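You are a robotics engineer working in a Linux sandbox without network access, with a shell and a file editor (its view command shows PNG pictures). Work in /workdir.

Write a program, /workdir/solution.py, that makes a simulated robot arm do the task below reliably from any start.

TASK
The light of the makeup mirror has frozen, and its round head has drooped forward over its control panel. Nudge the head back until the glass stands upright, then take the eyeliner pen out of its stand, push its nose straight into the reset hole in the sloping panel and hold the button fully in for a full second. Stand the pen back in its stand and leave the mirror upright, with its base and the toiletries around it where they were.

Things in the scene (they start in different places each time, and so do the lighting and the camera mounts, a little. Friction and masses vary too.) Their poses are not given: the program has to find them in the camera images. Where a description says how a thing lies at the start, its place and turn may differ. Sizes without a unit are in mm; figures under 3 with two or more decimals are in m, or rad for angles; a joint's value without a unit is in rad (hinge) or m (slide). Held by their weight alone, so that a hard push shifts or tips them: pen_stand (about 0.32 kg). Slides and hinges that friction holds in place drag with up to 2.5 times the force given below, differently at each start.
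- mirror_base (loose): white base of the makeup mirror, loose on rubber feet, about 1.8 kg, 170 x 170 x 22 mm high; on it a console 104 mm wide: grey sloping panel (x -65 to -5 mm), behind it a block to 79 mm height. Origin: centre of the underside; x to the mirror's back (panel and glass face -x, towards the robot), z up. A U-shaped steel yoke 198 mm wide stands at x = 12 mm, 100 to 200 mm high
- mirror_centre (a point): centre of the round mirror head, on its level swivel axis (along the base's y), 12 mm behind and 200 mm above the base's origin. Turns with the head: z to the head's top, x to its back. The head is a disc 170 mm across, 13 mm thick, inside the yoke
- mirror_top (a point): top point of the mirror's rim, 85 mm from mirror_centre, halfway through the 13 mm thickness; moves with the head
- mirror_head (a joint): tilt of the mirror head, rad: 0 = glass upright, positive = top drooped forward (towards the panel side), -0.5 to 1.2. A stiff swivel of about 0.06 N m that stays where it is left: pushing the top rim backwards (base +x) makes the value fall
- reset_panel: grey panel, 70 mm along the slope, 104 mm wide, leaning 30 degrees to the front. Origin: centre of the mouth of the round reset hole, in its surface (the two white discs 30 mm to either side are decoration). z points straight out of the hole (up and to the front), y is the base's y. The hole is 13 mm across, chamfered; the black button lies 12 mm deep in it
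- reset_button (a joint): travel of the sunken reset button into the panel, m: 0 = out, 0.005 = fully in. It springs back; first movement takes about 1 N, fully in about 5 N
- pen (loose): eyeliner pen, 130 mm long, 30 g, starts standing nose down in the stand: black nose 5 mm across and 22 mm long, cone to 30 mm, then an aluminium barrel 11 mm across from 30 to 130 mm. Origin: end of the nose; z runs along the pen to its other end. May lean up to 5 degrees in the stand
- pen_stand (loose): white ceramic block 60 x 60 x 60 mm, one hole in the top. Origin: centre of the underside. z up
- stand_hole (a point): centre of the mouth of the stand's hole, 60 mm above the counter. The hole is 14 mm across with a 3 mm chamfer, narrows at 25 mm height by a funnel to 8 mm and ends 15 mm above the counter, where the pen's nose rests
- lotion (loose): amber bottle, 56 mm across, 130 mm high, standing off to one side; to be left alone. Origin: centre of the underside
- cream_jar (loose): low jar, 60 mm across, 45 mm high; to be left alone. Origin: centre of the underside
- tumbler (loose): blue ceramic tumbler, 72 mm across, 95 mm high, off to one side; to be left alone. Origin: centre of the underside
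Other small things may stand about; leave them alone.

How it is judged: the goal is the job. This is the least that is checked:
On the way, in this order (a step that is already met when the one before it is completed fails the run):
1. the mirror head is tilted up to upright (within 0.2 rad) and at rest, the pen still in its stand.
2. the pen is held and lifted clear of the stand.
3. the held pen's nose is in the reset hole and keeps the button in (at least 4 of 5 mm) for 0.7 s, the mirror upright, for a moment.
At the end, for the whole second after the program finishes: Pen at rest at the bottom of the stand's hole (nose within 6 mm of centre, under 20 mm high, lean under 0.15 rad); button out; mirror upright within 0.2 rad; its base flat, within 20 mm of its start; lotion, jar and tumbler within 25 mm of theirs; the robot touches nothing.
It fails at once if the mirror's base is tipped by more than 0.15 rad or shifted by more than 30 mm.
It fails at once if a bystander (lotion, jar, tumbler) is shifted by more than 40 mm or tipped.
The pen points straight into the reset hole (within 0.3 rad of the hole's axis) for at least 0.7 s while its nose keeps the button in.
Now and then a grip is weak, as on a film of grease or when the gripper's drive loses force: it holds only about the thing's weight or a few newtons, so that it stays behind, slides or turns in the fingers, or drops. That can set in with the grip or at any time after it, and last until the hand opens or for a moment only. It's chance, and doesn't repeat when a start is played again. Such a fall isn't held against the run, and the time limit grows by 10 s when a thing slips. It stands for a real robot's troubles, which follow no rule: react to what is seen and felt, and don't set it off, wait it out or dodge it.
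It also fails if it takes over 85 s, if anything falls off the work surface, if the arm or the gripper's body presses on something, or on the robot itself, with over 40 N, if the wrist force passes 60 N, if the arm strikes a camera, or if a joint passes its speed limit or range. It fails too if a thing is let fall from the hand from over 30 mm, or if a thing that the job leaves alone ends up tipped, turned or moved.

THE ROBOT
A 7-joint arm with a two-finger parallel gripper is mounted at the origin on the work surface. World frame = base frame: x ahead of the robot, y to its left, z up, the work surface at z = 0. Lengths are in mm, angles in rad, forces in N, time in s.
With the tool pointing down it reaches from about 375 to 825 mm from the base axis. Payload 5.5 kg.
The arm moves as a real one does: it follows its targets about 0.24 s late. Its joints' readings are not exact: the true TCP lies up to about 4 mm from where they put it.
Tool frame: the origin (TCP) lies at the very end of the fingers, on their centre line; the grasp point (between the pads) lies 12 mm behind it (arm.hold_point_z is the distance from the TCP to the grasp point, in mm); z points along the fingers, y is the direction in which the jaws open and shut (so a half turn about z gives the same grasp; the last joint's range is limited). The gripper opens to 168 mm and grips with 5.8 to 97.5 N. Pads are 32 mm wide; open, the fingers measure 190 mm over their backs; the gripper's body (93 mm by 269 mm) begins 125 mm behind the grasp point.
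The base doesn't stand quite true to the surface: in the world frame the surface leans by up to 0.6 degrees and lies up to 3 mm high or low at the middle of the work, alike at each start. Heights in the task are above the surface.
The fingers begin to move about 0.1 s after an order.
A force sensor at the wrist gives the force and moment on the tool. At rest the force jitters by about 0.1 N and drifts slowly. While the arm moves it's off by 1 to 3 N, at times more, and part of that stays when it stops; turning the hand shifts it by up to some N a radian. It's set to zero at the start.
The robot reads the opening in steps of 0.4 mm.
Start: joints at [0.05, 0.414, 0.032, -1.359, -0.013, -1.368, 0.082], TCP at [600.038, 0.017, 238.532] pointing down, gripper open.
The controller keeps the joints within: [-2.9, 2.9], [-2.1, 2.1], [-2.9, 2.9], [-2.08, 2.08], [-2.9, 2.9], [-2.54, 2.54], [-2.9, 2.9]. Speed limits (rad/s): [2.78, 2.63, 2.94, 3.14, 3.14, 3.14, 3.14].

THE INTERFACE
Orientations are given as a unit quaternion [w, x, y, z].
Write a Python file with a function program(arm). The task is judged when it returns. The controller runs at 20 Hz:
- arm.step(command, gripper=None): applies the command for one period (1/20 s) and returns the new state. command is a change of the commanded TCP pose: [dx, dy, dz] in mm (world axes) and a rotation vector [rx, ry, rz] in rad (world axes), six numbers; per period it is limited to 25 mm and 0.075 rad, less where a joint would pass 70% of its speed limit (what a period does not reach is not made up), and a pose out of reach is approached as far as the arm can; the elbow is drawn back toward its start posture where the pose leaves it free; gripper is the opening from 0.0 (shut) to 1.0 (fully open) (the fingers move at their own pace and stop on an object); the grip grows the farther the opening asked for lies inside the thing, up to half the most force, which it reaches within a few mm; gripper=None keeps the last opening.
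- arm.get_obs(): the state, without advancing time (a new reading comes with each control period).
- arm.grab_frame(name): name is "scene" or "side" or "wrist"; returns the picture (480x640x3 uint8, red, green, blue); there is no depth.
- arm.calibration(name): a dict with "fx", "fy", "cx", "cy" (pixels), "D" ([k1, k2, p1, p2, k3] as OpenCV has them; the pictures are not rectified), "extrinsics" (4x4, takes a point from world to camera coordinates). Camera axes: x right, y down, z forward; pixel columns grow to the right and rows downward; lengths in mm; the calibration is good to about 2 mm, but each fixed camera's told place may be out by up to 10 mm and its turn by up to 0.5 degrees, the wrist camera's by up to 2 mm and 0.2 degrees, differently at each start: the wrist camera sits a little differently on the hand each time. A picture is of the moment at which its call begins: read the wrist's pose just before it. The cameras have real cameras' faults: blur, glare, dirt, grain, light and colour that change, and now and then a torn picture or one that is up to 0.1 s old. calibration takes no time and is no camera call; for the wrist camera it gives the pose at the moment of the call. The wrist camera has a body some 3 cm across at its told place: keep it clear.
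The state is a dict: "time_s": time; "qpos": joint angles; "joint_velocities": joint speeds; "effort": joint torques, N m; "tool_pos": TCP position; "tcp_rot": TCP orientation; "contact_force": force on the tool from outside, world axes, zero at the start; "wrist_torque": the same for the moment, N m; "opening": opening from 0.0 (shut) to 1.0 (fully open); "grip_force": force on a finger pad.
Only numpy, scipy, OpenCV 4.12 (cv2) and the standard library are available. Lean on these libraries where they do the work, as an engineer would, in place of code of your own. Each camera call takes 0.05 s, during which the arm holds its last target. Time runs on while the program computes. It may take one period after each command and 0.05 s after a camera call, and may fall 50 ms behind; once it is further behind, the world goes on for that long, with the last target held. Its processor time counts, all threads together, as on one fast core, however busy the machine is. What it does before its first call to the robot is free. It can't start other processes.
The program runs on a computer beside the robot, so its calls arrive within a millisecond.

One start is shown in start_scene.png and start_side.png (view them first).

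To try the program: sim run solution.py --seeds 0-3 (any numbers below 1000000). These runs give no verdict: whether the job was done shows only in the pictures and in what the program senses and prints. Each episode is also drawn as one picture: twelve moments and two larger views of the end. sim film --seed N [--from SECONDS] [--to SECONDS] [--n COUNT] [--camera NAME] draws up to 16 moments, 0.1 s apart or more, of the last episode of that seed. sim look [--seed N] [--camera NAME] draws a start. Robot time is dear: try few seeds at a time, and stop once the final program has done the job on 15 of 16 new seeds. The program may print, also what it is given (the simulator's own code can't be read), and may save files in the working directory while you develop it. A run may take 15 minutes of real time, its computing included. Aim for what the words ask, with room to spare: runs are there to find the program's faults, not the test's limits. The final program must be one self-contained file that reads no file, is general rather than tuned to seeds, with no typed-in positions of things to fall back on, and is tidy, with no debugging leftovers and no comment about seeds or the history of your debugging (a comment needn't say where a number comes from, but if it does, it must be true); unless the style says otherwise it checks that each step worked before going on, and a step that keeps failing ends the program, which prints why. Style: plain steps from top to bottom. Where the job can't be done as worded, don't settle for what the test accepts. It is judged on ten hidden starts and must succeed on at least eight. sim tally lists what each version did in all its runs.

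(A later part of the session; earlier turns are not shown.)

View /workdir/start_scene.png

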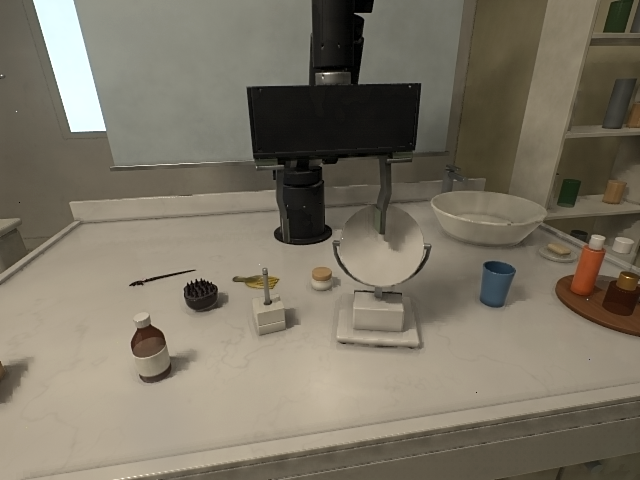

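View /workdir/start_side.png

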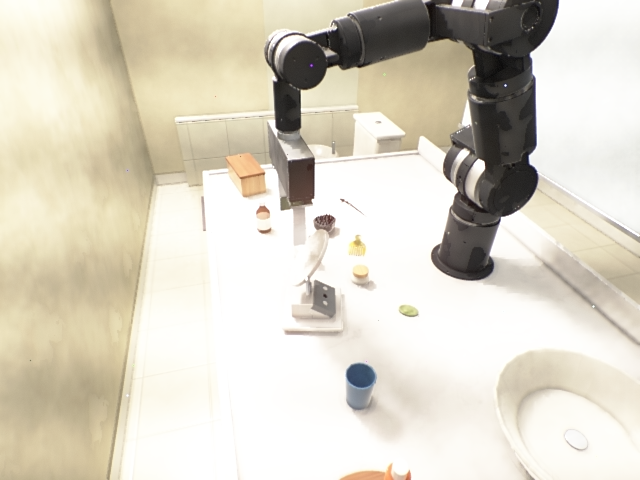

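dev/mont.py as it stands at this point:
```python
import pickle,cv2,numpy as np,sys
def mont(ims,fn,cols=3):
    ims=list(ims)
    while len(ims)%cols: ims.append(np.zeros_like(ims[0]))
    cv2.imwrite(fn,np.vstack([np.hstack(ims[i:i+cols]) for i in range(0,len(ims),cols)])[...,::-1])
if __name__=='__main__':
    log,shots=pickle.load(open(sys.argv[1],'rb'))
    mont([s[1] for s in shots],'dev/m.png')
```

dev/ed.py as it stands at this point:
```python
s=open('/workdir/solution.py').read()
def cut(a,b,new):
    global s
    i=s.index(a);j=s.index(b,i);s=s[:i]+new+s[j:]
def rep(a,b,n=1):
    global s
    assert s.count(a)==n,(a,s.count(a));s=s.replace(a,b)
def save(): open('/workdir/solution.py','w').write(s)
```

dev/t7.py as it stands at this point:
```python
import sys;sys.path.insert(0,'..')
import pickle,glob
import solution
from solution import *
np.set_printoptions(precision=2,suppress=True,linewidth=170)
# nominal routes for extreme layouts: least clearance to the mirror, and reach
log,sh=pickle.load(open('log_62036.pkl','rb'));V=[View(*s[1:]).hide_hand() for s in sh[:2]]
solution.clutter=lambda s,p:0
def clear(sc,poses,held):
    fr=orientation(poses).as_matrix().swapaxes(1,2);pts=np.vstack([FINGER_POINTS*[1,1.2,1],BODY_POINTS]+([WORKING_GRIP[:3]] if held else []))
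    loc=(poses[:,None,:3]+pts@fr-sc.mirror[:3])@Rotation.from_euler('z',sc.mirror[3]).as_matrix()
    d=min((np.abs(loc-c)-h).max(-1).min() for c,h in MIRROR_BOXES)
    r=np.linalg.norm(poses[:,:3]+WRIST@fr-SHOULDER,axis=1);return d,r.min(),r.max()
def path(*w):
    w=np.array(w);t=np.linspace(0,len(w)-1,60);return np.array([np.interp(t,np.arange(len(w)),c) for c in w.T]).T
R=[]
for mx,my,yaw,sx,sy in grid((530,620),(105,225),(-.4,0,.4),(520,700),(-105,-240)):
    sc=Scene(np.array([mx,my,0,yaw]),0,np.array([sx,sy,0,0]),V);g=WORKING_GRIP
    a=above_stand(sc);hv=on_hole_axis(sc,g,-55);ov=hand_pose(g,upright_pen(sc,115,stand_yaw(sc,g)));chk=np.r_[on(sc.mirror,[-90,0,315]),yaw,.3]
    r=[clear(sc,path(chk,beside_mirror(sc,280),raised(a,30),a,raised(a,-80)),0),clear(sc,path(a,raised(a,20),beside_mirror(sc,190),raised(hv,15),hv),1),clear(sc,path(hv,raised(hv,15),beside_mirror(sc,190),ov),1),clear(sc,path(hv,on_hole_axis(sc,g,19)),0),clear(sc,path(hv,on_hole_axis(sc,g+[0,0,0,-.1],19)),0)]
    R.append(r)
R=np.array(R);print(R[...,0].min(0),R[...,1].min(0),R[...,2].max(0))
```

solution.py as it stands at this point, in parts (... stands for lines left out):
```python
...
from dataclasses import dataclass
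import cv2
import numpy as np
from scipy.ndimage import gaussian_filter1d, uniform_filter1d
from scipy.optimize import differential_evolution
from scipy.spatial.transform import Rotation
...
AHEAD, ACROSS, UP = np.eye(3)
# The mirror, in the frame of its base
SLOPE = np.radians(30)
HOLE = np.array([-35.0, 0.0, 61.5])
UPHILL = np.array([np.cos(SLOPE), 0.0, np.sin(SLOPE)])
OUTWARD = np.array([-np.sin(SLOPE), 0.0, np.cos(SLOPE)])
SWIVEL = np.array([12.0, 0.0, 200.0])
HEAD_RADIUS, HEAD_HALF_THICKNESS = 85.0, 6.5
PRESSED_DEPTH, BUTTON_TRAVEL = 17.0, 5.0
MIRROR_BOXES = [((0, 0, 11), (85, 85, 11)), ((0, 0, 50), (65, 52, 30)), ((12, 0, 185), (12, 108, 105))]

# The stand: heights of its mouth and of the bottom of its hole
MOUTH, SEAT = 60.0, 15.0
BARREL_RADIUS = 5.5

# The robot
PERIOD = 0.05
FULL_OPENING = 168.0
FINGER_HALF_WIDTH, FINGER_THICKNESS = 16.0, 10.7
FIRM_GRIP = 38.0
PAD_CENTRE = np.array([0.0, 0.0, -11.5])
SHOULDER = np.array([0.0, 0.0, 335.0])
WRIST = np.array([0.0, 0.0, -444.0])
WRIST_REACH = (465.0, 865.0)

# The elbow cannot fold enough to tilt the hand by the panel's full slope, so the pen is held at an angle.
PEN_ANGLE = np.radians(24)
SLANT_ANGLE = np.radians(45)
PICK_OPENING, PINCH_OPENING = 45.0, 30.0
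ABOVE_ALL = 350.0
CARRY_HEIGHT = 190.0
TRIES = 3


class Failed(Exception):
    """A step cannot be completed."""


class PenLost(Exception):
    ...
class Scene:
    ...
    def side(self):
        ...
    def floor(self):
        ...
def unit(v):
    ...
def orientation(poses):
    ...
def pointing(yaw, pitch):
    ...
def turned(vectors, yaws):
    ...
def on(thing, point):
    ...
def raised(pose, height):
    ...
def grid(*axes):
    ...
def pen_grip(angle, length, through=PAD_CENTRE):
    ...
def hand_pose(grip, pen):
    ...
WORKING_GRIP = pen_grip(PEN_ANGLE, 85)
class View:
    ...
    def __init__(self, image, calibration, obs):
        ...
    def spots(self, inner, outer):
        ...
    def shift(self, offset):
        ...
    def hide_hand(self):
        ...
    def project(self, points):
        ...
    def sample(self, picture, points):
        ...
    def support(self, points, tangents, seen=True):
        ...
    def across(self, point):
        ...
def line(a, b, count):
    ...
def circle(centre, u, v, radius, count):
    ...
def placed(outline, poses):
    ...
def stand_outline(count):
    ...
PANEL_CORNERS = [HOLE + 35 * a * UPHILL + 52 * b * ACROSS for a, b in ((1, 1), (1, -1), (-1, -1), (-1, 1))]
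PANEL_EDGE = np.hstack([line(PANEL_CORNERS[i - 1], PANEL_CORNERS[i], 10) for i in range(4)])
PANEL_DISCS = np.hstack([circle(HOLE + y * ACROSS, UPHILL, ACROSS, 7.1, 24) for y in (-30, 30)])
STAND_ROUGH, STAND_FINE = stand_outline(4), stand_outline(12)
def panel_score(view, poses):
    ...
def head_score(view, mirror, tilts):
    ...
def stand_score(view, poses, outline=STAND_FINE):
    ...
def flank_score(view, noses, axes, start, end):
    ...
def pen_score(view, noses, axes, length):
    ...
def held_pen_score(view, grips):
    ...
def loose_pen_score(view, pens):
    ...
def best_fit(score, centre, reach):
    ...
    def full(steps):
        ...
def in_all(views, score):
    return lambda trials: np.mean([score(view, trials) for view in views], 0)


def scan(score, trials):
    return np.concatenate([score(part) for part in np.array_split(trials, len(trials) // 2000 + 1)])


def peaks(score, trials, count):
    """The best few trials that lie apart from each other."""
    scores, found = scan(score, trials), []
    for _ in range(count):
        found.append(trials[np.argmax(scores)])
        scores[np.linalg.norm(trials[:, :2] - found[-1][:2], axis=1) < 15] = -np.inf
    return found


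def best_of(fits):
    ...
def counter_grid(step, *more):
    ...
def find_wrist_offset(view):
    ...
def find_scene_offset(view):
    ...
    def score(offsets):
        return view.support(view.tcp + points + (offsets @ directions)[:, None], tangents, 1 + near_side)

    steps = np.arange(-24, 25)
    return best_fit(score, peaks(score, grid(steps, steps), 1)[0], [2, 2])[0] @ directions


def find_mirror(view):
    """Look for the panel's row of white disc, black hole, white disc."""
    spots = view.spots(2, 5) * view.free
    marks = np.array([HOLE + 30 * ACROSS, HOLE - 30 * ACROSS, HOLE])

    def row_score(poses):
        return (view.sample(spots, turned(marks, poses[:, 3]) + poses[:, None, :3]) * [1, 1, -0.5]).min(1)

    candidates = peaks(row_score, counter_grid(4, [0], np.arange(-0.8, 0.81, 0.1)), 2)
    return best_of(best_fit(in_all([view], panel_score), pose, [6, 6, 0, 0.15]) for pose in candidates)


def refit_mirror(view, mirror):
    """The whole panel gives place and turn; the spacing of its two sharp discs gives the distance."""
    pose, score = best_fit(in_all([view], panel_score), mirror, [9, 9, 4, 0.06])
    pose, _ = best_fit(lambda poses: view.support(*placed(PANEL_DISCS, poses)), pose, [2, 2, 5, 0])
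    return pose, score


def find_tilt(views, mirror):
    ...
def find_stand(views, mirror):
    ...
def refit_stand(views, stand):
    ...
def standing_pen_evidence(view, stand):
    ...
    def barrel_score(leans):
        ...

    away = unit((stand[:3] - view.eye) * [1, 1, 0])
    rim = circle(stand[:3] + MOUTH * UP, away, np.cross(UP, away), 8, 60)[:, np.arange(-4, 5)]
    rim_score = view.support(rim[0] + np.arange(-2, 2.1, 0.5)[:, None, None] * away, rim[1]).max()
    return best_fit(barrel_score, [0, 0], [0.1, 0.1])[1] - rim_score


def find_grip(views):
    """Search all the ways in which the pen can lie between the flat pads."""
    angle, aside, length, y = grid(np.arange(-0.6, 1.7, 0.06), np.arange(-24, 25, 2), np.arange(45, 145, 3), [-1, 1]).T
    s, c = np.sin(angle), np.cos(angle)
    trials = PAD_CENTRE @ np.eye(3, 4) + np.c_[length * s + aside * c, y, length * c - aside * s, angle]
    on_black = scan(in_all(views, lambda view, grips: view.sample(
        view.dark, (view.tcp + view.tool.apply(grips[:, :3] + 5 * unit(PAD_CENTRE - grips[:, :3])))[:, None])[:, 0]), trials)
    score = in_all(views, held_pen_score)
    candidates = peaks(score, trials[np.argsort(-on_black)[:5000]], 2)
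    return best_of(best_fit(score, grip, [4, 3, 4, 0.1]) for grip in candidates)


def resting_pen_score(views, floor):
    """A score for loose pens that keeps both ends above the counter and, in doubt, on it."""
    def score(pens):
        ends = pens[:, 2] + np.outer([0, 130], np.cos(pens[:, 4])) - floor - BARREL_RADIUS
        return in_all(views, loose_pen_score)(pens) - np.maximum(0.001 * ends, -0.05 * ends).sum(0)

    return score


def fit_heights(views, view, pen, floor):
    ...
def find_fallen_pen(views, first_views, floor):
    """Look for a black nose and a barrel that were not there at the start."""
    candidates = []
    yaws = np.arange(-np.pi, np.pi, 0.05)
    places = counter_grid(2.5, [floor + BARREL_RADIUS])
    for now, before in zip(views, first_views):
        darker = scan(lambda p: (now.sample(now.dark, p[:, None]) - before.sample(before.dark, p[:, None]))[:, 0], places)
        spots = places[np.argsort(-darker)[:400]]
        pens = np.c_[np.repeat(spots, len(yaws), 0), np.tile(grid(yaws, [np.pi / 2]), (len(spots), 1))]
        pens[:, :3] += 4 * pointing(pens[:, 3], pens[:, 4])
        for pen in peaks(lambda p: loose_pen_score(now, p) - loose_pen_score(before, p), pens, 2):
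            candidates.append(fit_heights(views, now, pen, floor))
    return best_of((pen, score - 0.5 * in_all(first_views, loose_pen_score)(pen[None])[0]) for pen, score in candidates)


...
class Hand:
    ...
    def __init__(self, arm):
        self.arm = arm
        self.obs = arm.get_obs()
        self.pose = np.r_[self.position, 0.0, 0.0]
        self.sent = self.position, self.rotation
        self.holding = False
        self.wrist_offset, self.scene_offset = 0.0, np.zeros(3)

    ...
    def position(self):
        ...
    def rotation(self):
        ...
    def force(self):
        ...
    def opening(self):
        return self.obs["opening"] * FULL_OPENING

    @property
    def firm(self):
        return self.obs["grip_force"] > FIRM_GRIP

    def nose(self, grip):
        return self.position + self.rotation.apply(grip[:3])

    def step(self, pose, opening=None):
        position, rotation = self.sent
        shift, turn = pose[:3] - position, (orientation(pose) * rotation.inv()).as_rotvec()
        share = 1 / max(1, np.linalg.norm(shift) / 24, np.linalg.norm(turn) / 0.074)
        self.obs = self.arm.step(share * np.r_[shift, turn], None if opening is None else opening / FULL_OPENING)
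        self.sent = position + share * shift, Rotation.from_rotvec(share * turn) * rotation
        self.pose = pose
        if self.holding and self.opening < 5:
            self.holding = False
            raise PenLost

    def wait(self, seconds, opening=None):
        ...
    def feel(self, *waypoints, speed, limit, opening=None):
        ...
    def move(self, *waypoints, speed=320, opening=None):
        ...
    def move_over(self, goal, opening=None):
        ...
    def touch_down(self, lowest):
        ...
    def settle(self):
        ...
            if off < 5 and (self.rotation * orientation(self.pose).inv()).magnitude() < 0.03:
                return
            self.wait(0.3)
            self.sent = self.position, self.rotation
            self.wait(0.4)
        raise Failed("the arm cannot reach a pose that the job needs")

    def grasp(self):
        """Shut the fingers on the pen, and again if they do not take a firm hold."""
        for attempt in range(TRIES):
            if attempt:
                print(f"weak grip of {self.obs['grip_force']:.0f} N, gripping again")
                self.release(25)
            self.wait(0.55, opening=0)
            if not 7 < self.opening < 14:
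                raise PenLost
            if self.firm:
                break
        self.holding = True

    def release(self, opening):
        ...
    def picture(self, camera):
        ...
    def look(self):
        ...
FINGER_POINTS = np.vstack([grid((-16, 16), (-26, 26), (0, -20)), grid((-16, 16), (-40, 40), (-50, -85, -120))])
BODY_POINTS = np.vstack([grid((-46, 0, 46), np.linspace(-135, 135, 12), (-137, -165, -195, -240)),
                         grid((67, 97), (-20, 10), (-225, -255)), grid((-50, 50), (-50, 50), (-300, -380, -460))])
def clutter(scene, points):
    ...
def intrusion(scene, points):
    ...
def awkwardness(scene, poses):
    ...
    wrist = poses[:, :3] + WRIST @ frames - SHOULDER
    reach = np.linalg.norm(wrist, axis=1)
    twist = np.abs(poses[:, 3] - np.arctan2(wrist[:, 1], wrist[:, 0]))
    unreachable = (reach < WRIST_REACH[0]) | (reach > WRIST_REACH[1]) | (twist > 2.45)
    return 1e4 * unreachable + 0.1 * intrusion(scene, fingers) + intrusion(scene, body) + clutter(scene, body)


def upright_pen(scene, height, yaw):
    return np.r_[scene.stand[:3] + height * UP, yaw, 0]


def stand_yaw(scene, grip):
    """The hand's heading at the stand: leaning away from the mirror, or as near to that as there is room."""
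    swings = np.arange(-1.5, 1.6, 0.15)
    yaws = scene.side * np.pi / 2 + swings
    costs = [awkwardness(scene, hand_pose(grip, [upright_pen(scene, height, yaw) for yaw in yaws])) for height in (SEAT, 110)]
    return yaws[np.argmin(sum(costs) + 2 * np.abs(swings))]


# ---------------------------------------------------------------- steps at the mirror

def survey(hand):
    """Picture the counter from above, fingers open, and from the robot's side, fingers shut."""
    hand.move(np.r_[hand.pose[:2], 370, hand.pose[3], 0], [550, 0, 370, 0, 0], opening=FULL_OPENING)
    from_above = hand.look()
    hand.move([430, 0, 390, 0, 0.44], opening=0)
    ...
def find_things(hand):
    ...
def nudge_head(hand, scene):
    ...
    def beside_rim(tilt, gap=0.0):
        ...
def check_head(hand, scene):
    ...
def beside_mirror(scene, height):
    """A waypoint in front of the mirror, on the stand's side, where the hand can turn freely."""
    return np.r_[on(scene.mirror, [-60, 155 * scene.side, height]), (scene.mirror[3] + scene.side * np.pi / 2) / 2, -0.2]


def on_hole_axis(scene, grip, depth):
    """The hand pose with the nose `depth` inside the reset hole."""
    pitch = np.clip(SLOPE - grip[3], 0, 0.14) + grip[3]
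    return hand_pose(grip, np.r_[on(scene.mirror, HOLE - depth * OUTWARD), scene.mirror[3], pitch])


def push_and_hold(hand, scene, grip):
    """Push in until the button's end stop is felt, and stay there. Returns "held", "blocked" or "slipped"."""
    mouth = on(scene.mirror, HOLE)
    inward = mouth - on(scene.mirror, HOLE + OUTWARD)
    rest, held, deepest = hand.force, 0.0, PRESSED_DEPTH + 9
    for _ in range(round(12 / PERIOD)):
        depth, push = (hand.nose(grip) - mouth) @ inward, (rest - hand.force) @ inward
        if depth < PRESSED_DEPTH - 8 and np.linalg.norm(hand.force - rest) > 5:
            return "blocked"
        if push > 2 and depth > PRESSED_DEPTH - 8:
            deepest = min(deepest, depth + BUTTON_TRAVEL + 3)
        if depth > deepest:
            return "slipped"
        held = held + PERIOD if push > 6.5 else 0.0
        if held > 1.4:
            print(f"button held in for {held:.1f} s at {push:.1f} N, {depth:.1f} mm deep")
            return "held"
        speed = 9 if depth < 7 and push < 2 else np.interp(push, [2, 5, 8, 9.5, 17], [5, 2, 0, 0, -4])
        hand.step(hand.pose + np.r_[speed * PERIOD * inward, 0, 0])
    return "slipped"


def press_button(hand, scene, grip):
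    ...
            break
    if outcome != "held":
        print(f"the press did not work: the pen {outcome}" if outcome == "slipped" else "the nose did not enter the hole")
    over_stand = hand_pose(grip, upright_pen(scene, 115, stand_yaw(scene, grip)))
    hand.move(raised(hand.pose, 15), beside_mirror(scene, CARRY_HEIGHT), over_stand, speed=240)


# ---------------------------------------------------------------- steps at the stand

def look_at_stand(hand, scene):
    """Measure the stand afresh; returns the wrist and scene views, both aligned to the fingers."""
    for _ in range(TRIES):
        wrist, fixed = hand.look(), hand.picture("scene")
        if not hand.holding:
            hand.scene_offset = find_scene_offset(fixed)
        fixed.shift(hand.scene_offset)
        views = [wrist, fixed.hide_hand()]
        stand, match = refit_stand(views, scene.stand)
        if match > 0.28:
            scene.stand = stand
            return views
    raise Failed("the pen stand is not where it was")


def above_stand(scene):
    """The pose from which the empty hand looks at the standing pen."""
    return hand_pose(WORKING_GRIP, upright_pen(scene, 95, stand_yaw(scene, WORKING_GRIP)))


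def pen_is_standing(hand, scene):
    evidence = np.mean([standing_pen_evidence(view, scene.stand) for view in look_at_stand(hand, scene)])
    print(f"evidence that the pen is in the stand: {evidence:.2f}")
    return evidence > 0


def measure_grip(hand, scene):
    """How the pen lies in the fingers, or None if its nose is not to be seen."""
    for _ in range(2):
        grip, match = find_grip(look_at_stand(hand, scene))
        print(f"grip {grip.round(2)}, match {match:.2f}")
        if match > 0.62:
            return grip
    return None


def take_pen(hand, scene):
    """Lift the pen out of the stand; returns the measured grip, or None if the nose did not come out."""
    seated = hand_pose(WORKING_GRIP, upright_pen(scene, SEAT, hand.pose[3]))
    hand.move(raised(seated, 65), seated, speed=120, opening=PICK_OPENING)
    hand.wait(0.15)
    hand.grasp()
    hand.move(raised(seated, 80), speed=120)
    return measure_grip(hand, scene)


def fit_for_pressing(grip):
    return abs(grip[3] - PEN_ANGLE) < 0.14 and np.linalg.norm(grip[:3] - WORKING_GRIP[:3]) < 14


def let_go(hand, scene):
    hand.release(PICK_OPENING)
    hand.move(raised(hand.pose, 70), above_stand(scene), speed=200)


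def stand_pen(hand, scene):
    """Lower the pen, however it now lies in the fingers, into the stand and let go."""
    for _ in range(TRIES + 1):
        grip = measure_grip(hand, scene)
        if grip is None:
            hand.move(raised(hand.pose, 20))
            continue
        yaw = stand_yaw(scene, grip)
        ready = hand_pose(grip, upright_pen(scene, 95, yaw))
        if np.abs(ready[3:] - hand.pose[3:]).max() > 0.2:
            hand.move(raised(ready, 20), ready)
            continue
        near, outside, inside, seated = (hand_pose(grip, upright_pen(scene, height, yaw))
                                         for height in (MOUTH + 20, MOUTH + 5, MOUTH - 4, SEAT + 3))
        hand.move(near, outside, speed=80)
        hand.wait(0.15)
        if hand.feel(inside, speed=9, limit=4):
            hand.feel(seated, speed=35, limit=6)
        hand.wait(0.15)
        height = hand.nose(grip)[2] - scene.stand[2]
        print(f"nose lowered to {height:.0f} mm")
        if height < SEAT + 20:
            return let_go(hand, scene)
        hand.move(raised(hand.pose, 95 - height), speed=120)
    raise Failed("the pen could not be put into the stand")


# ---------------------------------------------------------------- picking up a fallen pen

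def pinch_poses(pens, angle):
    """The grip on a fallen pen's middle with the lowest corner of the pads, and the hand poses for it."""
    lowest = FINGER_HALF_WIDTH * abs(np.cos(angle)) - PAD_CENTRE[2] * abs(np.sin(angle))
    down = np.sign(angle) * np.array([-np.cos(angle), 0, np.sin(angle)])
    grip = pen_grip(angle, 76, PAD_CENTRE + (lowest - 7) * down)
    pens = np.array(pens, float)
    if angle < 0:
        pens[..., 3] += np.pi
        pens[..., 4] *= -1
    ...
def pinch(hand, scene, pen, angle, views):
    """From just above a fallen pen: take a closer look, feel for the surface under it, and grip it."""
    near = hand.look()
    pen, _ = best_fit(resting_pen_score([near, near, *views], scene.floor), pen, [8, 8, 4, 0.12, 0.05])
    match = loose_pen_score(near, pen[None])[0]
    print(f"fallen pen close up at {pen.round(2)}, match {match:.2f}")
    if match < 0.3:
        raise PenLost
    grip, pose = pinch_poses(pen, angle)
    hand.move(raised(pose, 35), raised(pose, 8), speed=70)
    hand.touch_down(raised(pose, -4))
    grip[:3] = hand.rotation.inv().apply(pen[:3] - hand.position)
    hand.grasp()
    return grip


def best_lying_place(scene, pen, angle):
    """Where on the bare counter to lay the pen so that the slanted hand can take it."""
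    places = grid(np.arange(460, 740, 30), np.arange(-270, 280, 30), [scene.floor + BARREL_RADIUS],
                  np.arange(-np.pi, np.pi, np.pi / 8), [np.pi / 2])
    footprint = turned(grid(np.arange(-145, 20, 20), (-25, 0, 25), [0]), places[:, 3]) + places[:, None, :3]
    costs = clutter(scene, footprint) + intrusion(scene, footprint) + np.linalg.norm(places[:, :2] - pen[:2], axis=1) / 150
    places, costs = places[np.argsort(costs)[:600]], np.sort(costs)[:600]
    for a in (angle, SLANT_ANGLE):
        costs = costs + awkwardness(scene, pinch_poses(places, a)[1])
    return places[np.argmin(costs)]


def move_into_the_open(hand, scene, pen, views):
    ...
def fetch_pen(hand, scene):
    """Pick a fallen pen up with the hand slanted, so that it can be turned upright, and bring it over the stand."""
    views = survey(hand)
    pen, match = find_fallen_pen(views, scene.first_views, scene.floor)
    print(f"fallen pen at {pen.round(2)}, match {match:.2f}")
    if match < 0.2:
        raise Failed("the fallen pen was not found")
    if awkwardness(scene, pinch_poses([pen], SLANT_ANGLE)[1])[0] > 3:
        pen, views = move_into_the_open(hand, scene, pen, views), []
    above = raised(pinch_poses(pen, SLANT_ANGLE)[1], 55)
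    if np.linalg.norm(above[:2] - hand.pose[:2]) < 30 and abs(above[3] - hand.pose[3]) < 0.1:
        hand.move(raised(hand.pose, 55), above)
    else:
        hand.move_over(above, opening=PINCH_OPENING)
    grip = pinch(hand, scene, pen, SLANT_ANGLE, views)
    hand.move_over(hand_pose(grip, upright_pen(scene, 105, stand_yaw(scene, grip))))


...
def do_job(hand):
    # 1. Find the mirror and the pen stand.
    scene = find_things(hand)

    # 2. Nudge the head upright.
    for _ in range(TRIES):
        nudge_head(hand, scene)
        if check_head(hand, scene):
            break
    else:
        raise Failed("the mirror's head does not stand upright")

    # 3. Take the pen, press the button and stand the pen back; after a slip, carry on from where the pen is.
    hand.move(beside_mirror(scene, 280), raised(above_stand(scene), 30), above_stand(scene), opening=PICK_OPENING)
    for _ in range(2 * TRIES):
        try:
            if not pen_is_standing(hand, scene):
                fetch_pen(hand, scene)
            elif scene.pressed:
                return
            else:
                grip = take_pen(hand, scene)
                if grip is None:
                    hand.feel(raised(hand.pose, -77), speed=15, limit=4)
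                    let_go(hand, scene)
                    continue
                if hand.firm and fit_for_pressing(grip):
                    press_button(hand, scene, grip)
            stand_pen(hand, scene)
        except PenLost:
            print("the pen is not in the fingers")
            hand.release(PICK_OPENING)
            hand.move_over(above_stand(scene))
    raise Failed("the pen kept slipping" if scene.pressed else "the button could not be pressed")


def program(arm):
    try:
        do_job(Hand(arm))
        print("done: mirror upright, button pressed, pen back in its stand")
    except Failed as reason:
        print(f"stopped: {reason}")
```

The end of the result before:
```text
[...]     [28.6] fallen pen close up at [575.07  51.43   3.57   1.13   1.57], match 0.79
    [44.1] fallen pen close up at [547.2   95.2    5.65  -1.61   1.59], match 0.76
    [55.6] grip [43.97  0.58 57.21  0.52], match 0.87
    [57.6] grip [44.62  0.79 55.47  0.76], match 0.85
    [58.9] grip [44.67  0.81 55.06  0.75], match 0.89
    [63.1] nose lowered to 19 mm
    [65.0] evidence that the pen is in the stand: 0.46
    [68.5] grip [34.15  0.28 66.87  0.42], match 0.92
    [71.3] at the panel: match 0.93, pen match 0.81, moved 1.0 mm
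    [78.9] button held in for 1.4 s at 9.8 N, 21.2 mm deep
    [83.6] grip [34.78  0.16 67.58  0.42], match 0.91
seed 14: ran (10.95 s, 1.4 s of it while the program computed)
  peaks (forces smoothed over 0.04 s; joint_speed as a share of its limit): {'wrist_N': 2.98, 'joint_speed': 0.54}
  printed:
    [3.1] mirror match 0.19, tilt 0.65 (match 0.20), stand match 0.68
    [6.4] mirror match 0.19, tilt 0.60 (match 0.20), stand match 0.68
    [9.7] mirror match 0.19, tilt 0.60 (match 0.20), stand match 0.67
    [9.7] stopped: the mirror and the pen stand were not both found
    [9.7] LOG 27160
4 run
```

```bash
cd /workdir/dev; python3 - <<'E'
import sys;sys.path.insert(0,'..')
import pickle,cv2,numpy as np,glob
from solution import *
from mont import mont
ims=[]
log,sh=pickle.load(open(f'log_27160.pkl','rb'))
ims+=[s[1] for s in sh[:2]]
v=View(*sh[1][1:]).hide_hand();ims.append(np.dstack([np.uint8(np.clip(128+v.spots(2,5)*400,0,255))]*3))
log,sh=pickle.load(open(f'log_28635.pkl','rb'))
S=[i for i,s in enumerate(sh) if s[0]=='scene'];s=sh[S[1]];v=View(*s[1:]);u=np.int32(v.project(v.tcp))
ims.append(cv2.resize(s[1][u[1]-30:u[1]+60,u[0]-60:u[0]+60],(640,480),interpolation=cv2.INTER_CUBIC))
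v.shift(find_scene_offset(View(*sh[S[0]][1:])));v.hide_hand()
ims.append(cv2.resize(np.dstack([np.uint8(np.linalg.norm(v.edges,axis=2).clip(0,1)*255)]*3)[u[1]-30:u[1]+60,u[0]-60:u[0]+60],(640,480),interpolation=cv2.INTER_CUBIC))
ims.append(cv2.resize(sh[S[1]-1][1][110:350,170:490],(640,480),interpolation=cv2.INTER_CUBIC))
mont(ims,'m.png')
E
```

View /workdir/dev/m.png

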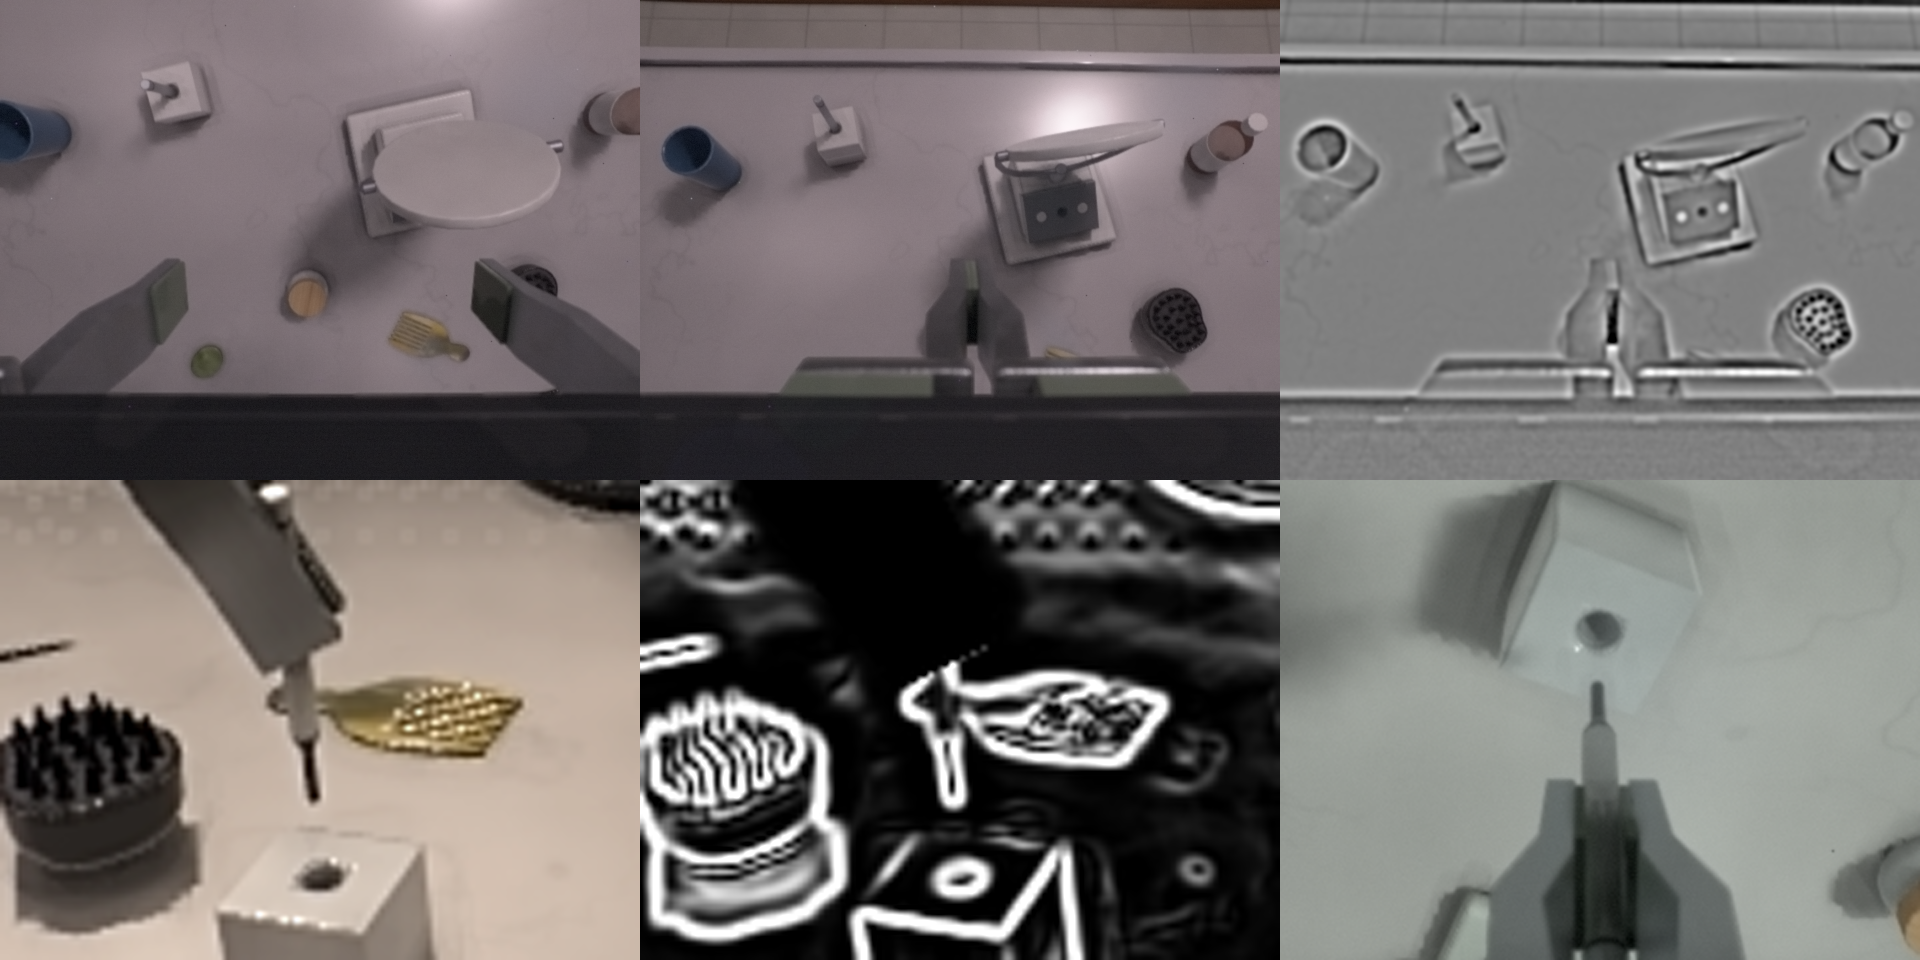

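```bash
cd /workdir/dev; python3 - <<'E'
from ed import *
cut("def find_mirror","def refit_mirror",'''def find_mirror(view):
    """Try the panel's outline wherever two light spots lie as far apart as its discs."""
    spots = view.spots(2, 5) * view.free
    discs = HOLE + np.outer([30, -30], ACROSS)

    def spots_score(poses):
        return view.sample(spots, turned(discs, poses[:, 3]) + poses[:, None, :3]).min(1)

    trials = likeliest(spots_score, counter_grid(3, [0], np.arange(-0.8, 0.81, 0.08)), 15000)
    score = in_all([view], panel_score)
    return best_of(best_fit(score, pose, [6, 6, 0, 0.15]) for pose in peaks(score, trials, 3))


''')
rep('''def peaks(score''','''def likeliest(score, trials, count):
    return trials[np.argsort(-scan(score, trials))[:count]]


def peaks(score''')
cut("def find_grip","def resting_pen_score",'''def find_grip(views, expected):
    """Search all the ways in which the pen can lie between the flat pads; in doubt, it has not turned."""
    angle, aside, length, y = grid(np.arange(-0.6, 1.7, 0.06), np.arange(-24, 25, 2), np.arange(45, 145, 3), [-1, 1]).T
    s, c = np.sin(angle), np.cos(angle)
    trials = np.c_[length * s + aside * c, y, PAD_CENTRE[2] + length * c - aside * s, angle]

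    def black_score(view, grips):
        inside_nose = grips[:, :3] + 5 * unit(PAD_CENTRE - grips[:, :3])
        return view.sample(view.dark, (view.tcp + view.tool.apply(inside_nose))[:, None])[:, 0]

    def score(grips):
        return in_all(views, held_pen_score)(grips) - np.minimum(0.4 * np.abs(grips[:, 3] - expected[3]), 0.06)

    candidates = [expected, *peaks(score, likeliest(in_all(views, black_score), trials, 8000), 2)]
    return best_of(best_fit(score, grip, [4, 3, 4, 0.1]) for grip in candidates)


''')
rep('''        darker = scan(lambda p: (now.sample(now.dark, p[:, None]) - before.sample(before.dark, p[:, None]))[:, 0], places)
        spots = places[np.argsort(-darker)[:400]]
''','''        spots = likeliest(lambda p: (now.sample(now.dark, p[:, None]) - before.sample(before.dark, p[:, None]))[:, 0],
                          places, 400)
''')
# the hand keeps the grip
rep("        self.holding = False\n        self.wrist_offset","        self.grip = None\n        self.wrist_offset")
rep('''    def nose(self, grip):
        return self.position + self.rotation.apply(grip[:3])
''','''    @property
    def nose(self):
        return self.position + self.rotation.apply(self.grip[:3])
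''')
rep('''        if self.holding and self.opening < 5:
            self.holding = False
''','''        if self.grip is not None and self.opening < 5:
            self.grip = None
''')
rep("def grasp(self):","def grasp(self, grip):");rep("        self.holding = True\n","        self.grip = grip\n");rep("        self.holding = False\n        self.wait","        self.grip = None\n        self.wait")
rep("if not hand.holding:","if hand.grip is None:")
rep("[-60, 155 * scene.side, height]","[-70, 180 * scene.side, height]")
cut("def push_and_hold","# ---------------------------------------------------------------- steps at the stand",'''def push_and_hold(hand, scene):
    """Push in until the button's end stop is felt, and stay there. Returns "held", "blocked" or "slipped"."""
    mouth = on(scene.mirror, HOLE)
    inward = mouth - on(scene.mirror, HOLE + OUTWARD)
    rest, held, deepest = hand.force, 0.0, PRESSED_DEPTH + 9
    for _ in range(round(12 / PERIOD)):
        depth, push = (hand.nose - mouth) @ inward, (rest - hand.force) @ inward
        in_hole = depth > PRESSED_DEPTH - 8
        if not in_hole and np.linalg.norm(hand.force - rest) > 5:
            return "blocked"
        if in_hole and push > 2.5:
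            deepest = min(deepest, depth + BUTTON_TRAVEL + 2.5)
        if depth > deepest:
            return "slipped"
        held = held + PERIOD if push > END_STOP_FORCE else 0.0
        if held > HOLD_TIME:
            print(f"button held in for {held:.1f} s at {push:.1f} N, {depth:.1f} mm deep")
            return "held"
        speed = np.interp(push, [0.8, 1.8, 5, 8.5, 10, 17], [8, 4, 2, 0, 0, -4])
        hand.step(hand.pose + np.r_[speed * PERIOD * inward, 0, 0])
    return "slipped"


def try_press(hand, scene):
    """From in front of the hole: check the pen, aim, press and draw back. Returns how it went."""
    view = hand.look()
    directions = np.c_[view.tool.inv().apply(view.across(hand.nose)), [0, 0]]
    moved, pen_match = best_fit(lambda offsets: held_pen_score(view, hand.grip + offsets @ directions), [0, 0], [6, 6])
    mirror, panel_match = refit_mirror(view, scene.mirror)
    print(f"at the panel: match {panel_match:.2f}, pen match {pen_match:.2f}, moved {np.linalg.norm(moved):.1f} mm")
    if pen_match < 0.45 or np.linalg.norm(moved) > 2.5 or not hand.firm:
        return "slipped"
    if panel_match < 0.4:
        return "panel not seen"
    scene.mirror, hand.grip = mirror, hand.grip + moved @ directions

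    hand.move(on_hole_axis(scene, hand.grip, -22), speed=120)
    outcome = "blocked"
    if hand.feel(on_hole_axis(scene, hand.grip, -6), speed=40, limit=6):
        hand.wait(0.25)
        outcome = push_and_hold(hand, scene)
    scene.pressed = outcome == "held"
    hand.feel(on_hole_axis(scene, hand.grip, -8), speed=60, limit=35)
    hand.move(on_hole_axis(scene, hand.grip, -55), speed=150)
    return outcome


def press_button(hand, scene):
    """Carry the pen to the panel, press, and carry it back over the stand."""
    hover = on_hole_axis(scene, hand.grip, -55)
    hand.move(raised(hand.pose, 20), beside_mirror(scene, CARRY_HEIGHT), raised(hover, 15), hover, speed=240)
    for _ in range(2):
        outcome = try_press(hand, scene)
        print(f"press: {outcome}")
        if outcome in ("held", "slipped"):
            break
    hand.move(raised(hand.pose, 15), beside_mirror(scene, CARRY_HEIGHT), over_stand(scene, hand.grip, 115), speed=240)


''')
rep("PRESSED_DEPTH, BUTTON_TRAVEL = 17.0, 5.0\n","PRESSED_DEPTH, BUTTON_TRAVEL = 17.0, 5.0\nEND_STOP_FORCE, HOLD_TIME = 6.5, 1.35\n")
cut("def upright_pen","# ---------------------------------------------------------------- steps at the mirror",'''def over_stand(scene, grip, height, yaw=None):
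    """The hand pose with the pen upright on the stand's axis and its nose at `height`.

    Unless a yaw is given, the hand leans away from the mirror, or as near to that as there is room.
    """
    if yaw is None:
        swings = np.arange(-10, 11) * 0.15
        yaws = scene.side * np.pi / 2 + swings
        costs = [awkwardness(scene, np.array([over_stand(scene, grip, h, y) for y in yaws])) for h in (SEAT, 115)]
        yaw = yaws[np.argmin(sum(costs) + 2 * np.abs(swings))]
    return hand_pose(grip, np.r_[scene.stand[:3] + height * UP, yaw, 0])


''')
cut("def above_stand","# ---------------------------------------------------------------- picking up",'''def pen_is_standing(hand, scene):
    evidence = np.mean([standing_pen_evidence(view, scene.stand) for view in look_at_stand(hand, scene)])
    print(f"evidence that the pen is in the stand: {evidence:.2f}")
    return evidence > -0.15


def measure_grip(hand, scene):
    """Measure how the pen lies in the fingers; False if its nose is not to be seen."""
    for _ in range(2):
        grip, match = find_grip(look_at_stand(hand, scene), hand.grip)
        print(f"grip {grip.round(2)}, match {match:.2f}")
        if match > 0.58:
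            hand.grip = grip
            return True
    return False


def let_go(hand, scene):
    hand.release(PICK_OPENING)
    hand.move(raised(hand.pose, 70), over_stand(scene, WORKING_GRIP, LOOK_HEIGHT), speed=200)


def take_pen(hand, scene):
    """Lift the pen out of the stand; if its nose does not come out, lower it again and return False."""
    seated = over_stand(scene, WORKING_GRIP, SEAT, hand.pose[3])
    hand.move(raised(seated, 65), seated, speed=120, opening=PICK_OPENING)
    hand.wait(0.15)
    hand.grasp(WORKING_GRIP)
    hand.move(raised(seated, LOOK_HEIGHT - SEAT), speed=120)
    if measure_grip(hand, scene):
        return True
    hand.feel(raised(seated, 3), speed=15, limit=4)
    let_go(hand, scene)
    return False


def fit_for_pressing(hand):
    error = hand.grip - WORKING_GRIP
    return hand.firm and abs(error[3]) < 0.14 and np.linalg.norm(error[:3]) < 14


def stand_pen(hand, scene):
    """Lower the pen, however it now lies in the fingers, into the stand and let go."""
    for _ in range(TRIES + 1):
        if not measure_grip(hand, scene):
            hand.move(raised(hand.pose, 20))
            continue
        ready = over_stand(scene, hand.grip, LOOK_HEIGHT)
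        if np.abs(ready[3:] - hand.pose[3:]).max() > 0.2:
            hand.move(raised(ready, 20), ready)
            continue
        near, outside, inside, seated = (raised(ready, height - LOOK_HEIGHT)
                                         for height in (MOUTH + 20, MOUTH + 5, MOUTH - 4, SEAT + 3))
        hand.move(near, outside, speed=80)
        hand.wait(0.15)
        if hand.feel(inside, speed=9, limit=4):
            hand.feel(seated, speed=35, limit=6)
        hand.wait(0.15)
        height = hand.nose[2] - scene.stand[2]
        print(f"nose lowered to {height:.0f} mm")
        if height < SEAT + 20:
            let_go(hand, scene)
            return
        hand.feel(ready, speed=100, limit=50)
    raise Failed("the pen could not be put into the stand")


''')
rep("CARRY_HEIGHT = 190.0\n","CARRY_HEIGHT = 190.0\nLOOK_HEIGHT = 95.0\n")
rep("    hand.grasp()\n    return grip\n","    hand.grasp(grip)\n")
rep('''    grip = pinch(hand, scene, pen, SLANT_ANGLE, views)
    hand.move_over(hand_pose(grip, upright_pen(scene, 105, stand_yaw(scene, grip))))''','''    pinch(hand, scene, pen, SLANT_ANGLE, views)
    hand.move_over(over_stand(scene, hand.grip, 105))''')
rep('''    for a in (angle, SLANT_ANGLE):
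        costs = costs + awkwardness(scene, pinch_poses(places, a)[1])
    return places[np.argmin(costs)]''','''    laying, taking = (pinch_poses(places, a)[1] for a in (angle, SLANT_ANGLE))
    turning = np.abs(laying[:, 3] - pinch_poses(pen, angle)[1][3]) + np.abs(taking[:, 3] - laying[:, 3])
    return places[np.argmin(costs + awkwardness(scene, laying) + awkwardness(scene, taking) + 0.5 * turning)]''')
cut("    # 3. Take the pen","def program",'''    # 3. Go to the pen.
    look_pose = over_stand(scene, WORKING_GRIP, LOOK_HEIGHT)
    hand.move(beside_mirror(scene, 280), raised(look_pose, 30), look_pose, opening=PICK_OPENING)
    in_stand = pen_is_standing(hand, scene)

    # 4. Take it, press the button and stand it back. After a slip, carry on from where the pen is.
    for _ in range(2 * TRIES):
        try:
            if not in_stand:
                fetch_pen(hand, scene)
                stand_pen(hand, scene)
            elif take_pen(hand, scene):
                if fit_for_pressing(hand):
                    press_button(hand, scene)
                stand_pen(hand, scene)
            in_stand = pen_is_standing(hand, scene)
        except PenLost:
            print("the pen is not in the fingers")
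            in_stand = dropped_into_stand(hand, scene)
        if in_stand and scene.pressed:
            return
    raise Failed("the pen kept slipping" if scene.pressed else "the button could not be pressed")


''')
rep('''def take_pen''','''def dropped_into_stand(hand, scene):
    """Whether a pen that has just been lost is in the stand; it can be only if it was lost over it."""
    if np.linalg.norm(hand.position[:2] - scene.stand[:2]) > 40:
        return False
    let_go(hand, scene)
    return pen_is_standing(hand, scene)


def take_pen''')
save()
E
sed -i 's/a=above_stand(sc)/a=over_stand(sc,g,95)/; s/ov=hand_pose(g,upright_pen(sc,115,stand_yaw(sc,g)))/ov=over_stand(sc,g,115)/' t7.py; python3 t7.py
cat > t8.py <<'E'
import sys;sys.path.insert(0,'..')
import pickle,glob,time
from solution import *
np.set_printoptions(precision=2,suppress=True,linewidth=170)
for fn in sorted(glob.glob('log_*')+glob.glob('ov_*')):
    log,sh=pickle.load(open(fn,'rb'));V=[View(*s[1:]).hide_hand() for s in sh if s[0]=='wrist'][:2]
    t=time.process_time();m,q=find_mirror(V[1]);t=time.process_time()-t;print(fn,m,round(q,2),round(t,2))
E
OMP_NUM_THREADS=1 python3 t8.py
```

```text
[22.23 20.5  20.5  25.55 23.49] [519.35 482.16 482.16 479.48 463.19] [858.06 854.47 854.78 624.15 624.15]
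log_1805.pkl [ 549.37 -149.03    0.     -0.3 ] 0.94 0.37
log_21218.pkl [ 602.77 -116.21    0.      0.3 ] 0.88 0.34
log_26153.pkl [ 581.84 -167.41    0.     -0.28] 0.95 0.33
log_27160.pkl [ 594.67 -128.62    0.      0.21] 0.88 0.34
log_28635.pkl [570.24 122.31   0.    -0.36] 0.91 0.35
log_32447.pkl [606.21 140.     0.    -0.32] 0.91 0.35
log_40531.pkl [606.22 140.08   0.    -0.32] 0.9 0.33
log_4223.pkl [ 537.7  -191.07    0.     -0.16] 0.9 0.32
log_52836.pkl [578.47 195.49   0.     0.23] 0.88 0.33
log_62036.pkl [ 610.2  -201.91    0.     -0.34] 0.88 0.33
log_63477.pkl [613.64 198.17   0.    -0.19] 0.97 0.34
log_63481.pkl [ 539.89 -150.88    0.      0.01] 0.91 0.34
log_81715.pkl [610.57 218.88   0.    -0.22] 0.93 0.35
log_9487.pkl [ 582.32 -186.97    0.      0.01] 0.85 0.33
ov_101707006.pkl [610.6  219.92   0.    -0.21] 0.94 0.34
ov_103734520.pkl [606.21 141.57   0.    -0.31] 0.85 0.35
ov_107259421.pkl [570.18 123.54   0.    -0.36] 0.77 0.35
ov_107524166.pkl [570.88 136.57   0.    -0.27] 0.85 0.34
ov_111622844.pkl [ 610.41 -200.79    0.     -0.34] 0.83 0.35
ov_68094566.pkl [ 537.84 -190.34    0.     -0.17] 0.75 0.35
ov_71250612.pkl [ 602.94 -115.41    0.      0.29] 0.76 0.35
ov_73476641.pkl [ 549.25 -148.19    0.     -0.31] 0.68 0.36
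ov_76841506.pkl [ 539.74 -150.13    0.      0.  ] 0.66 0.35
ov_84204696.pkl [ 581.56 -166.49    0.     -0.28] 0.88 0.36
ov_93595906.pkl [578.5  196.87   0.     0.23] 0.84 0.35
ov_98281926.pkl [ 582.39 -185.62    0.      0.01] 0.81 0.37
```

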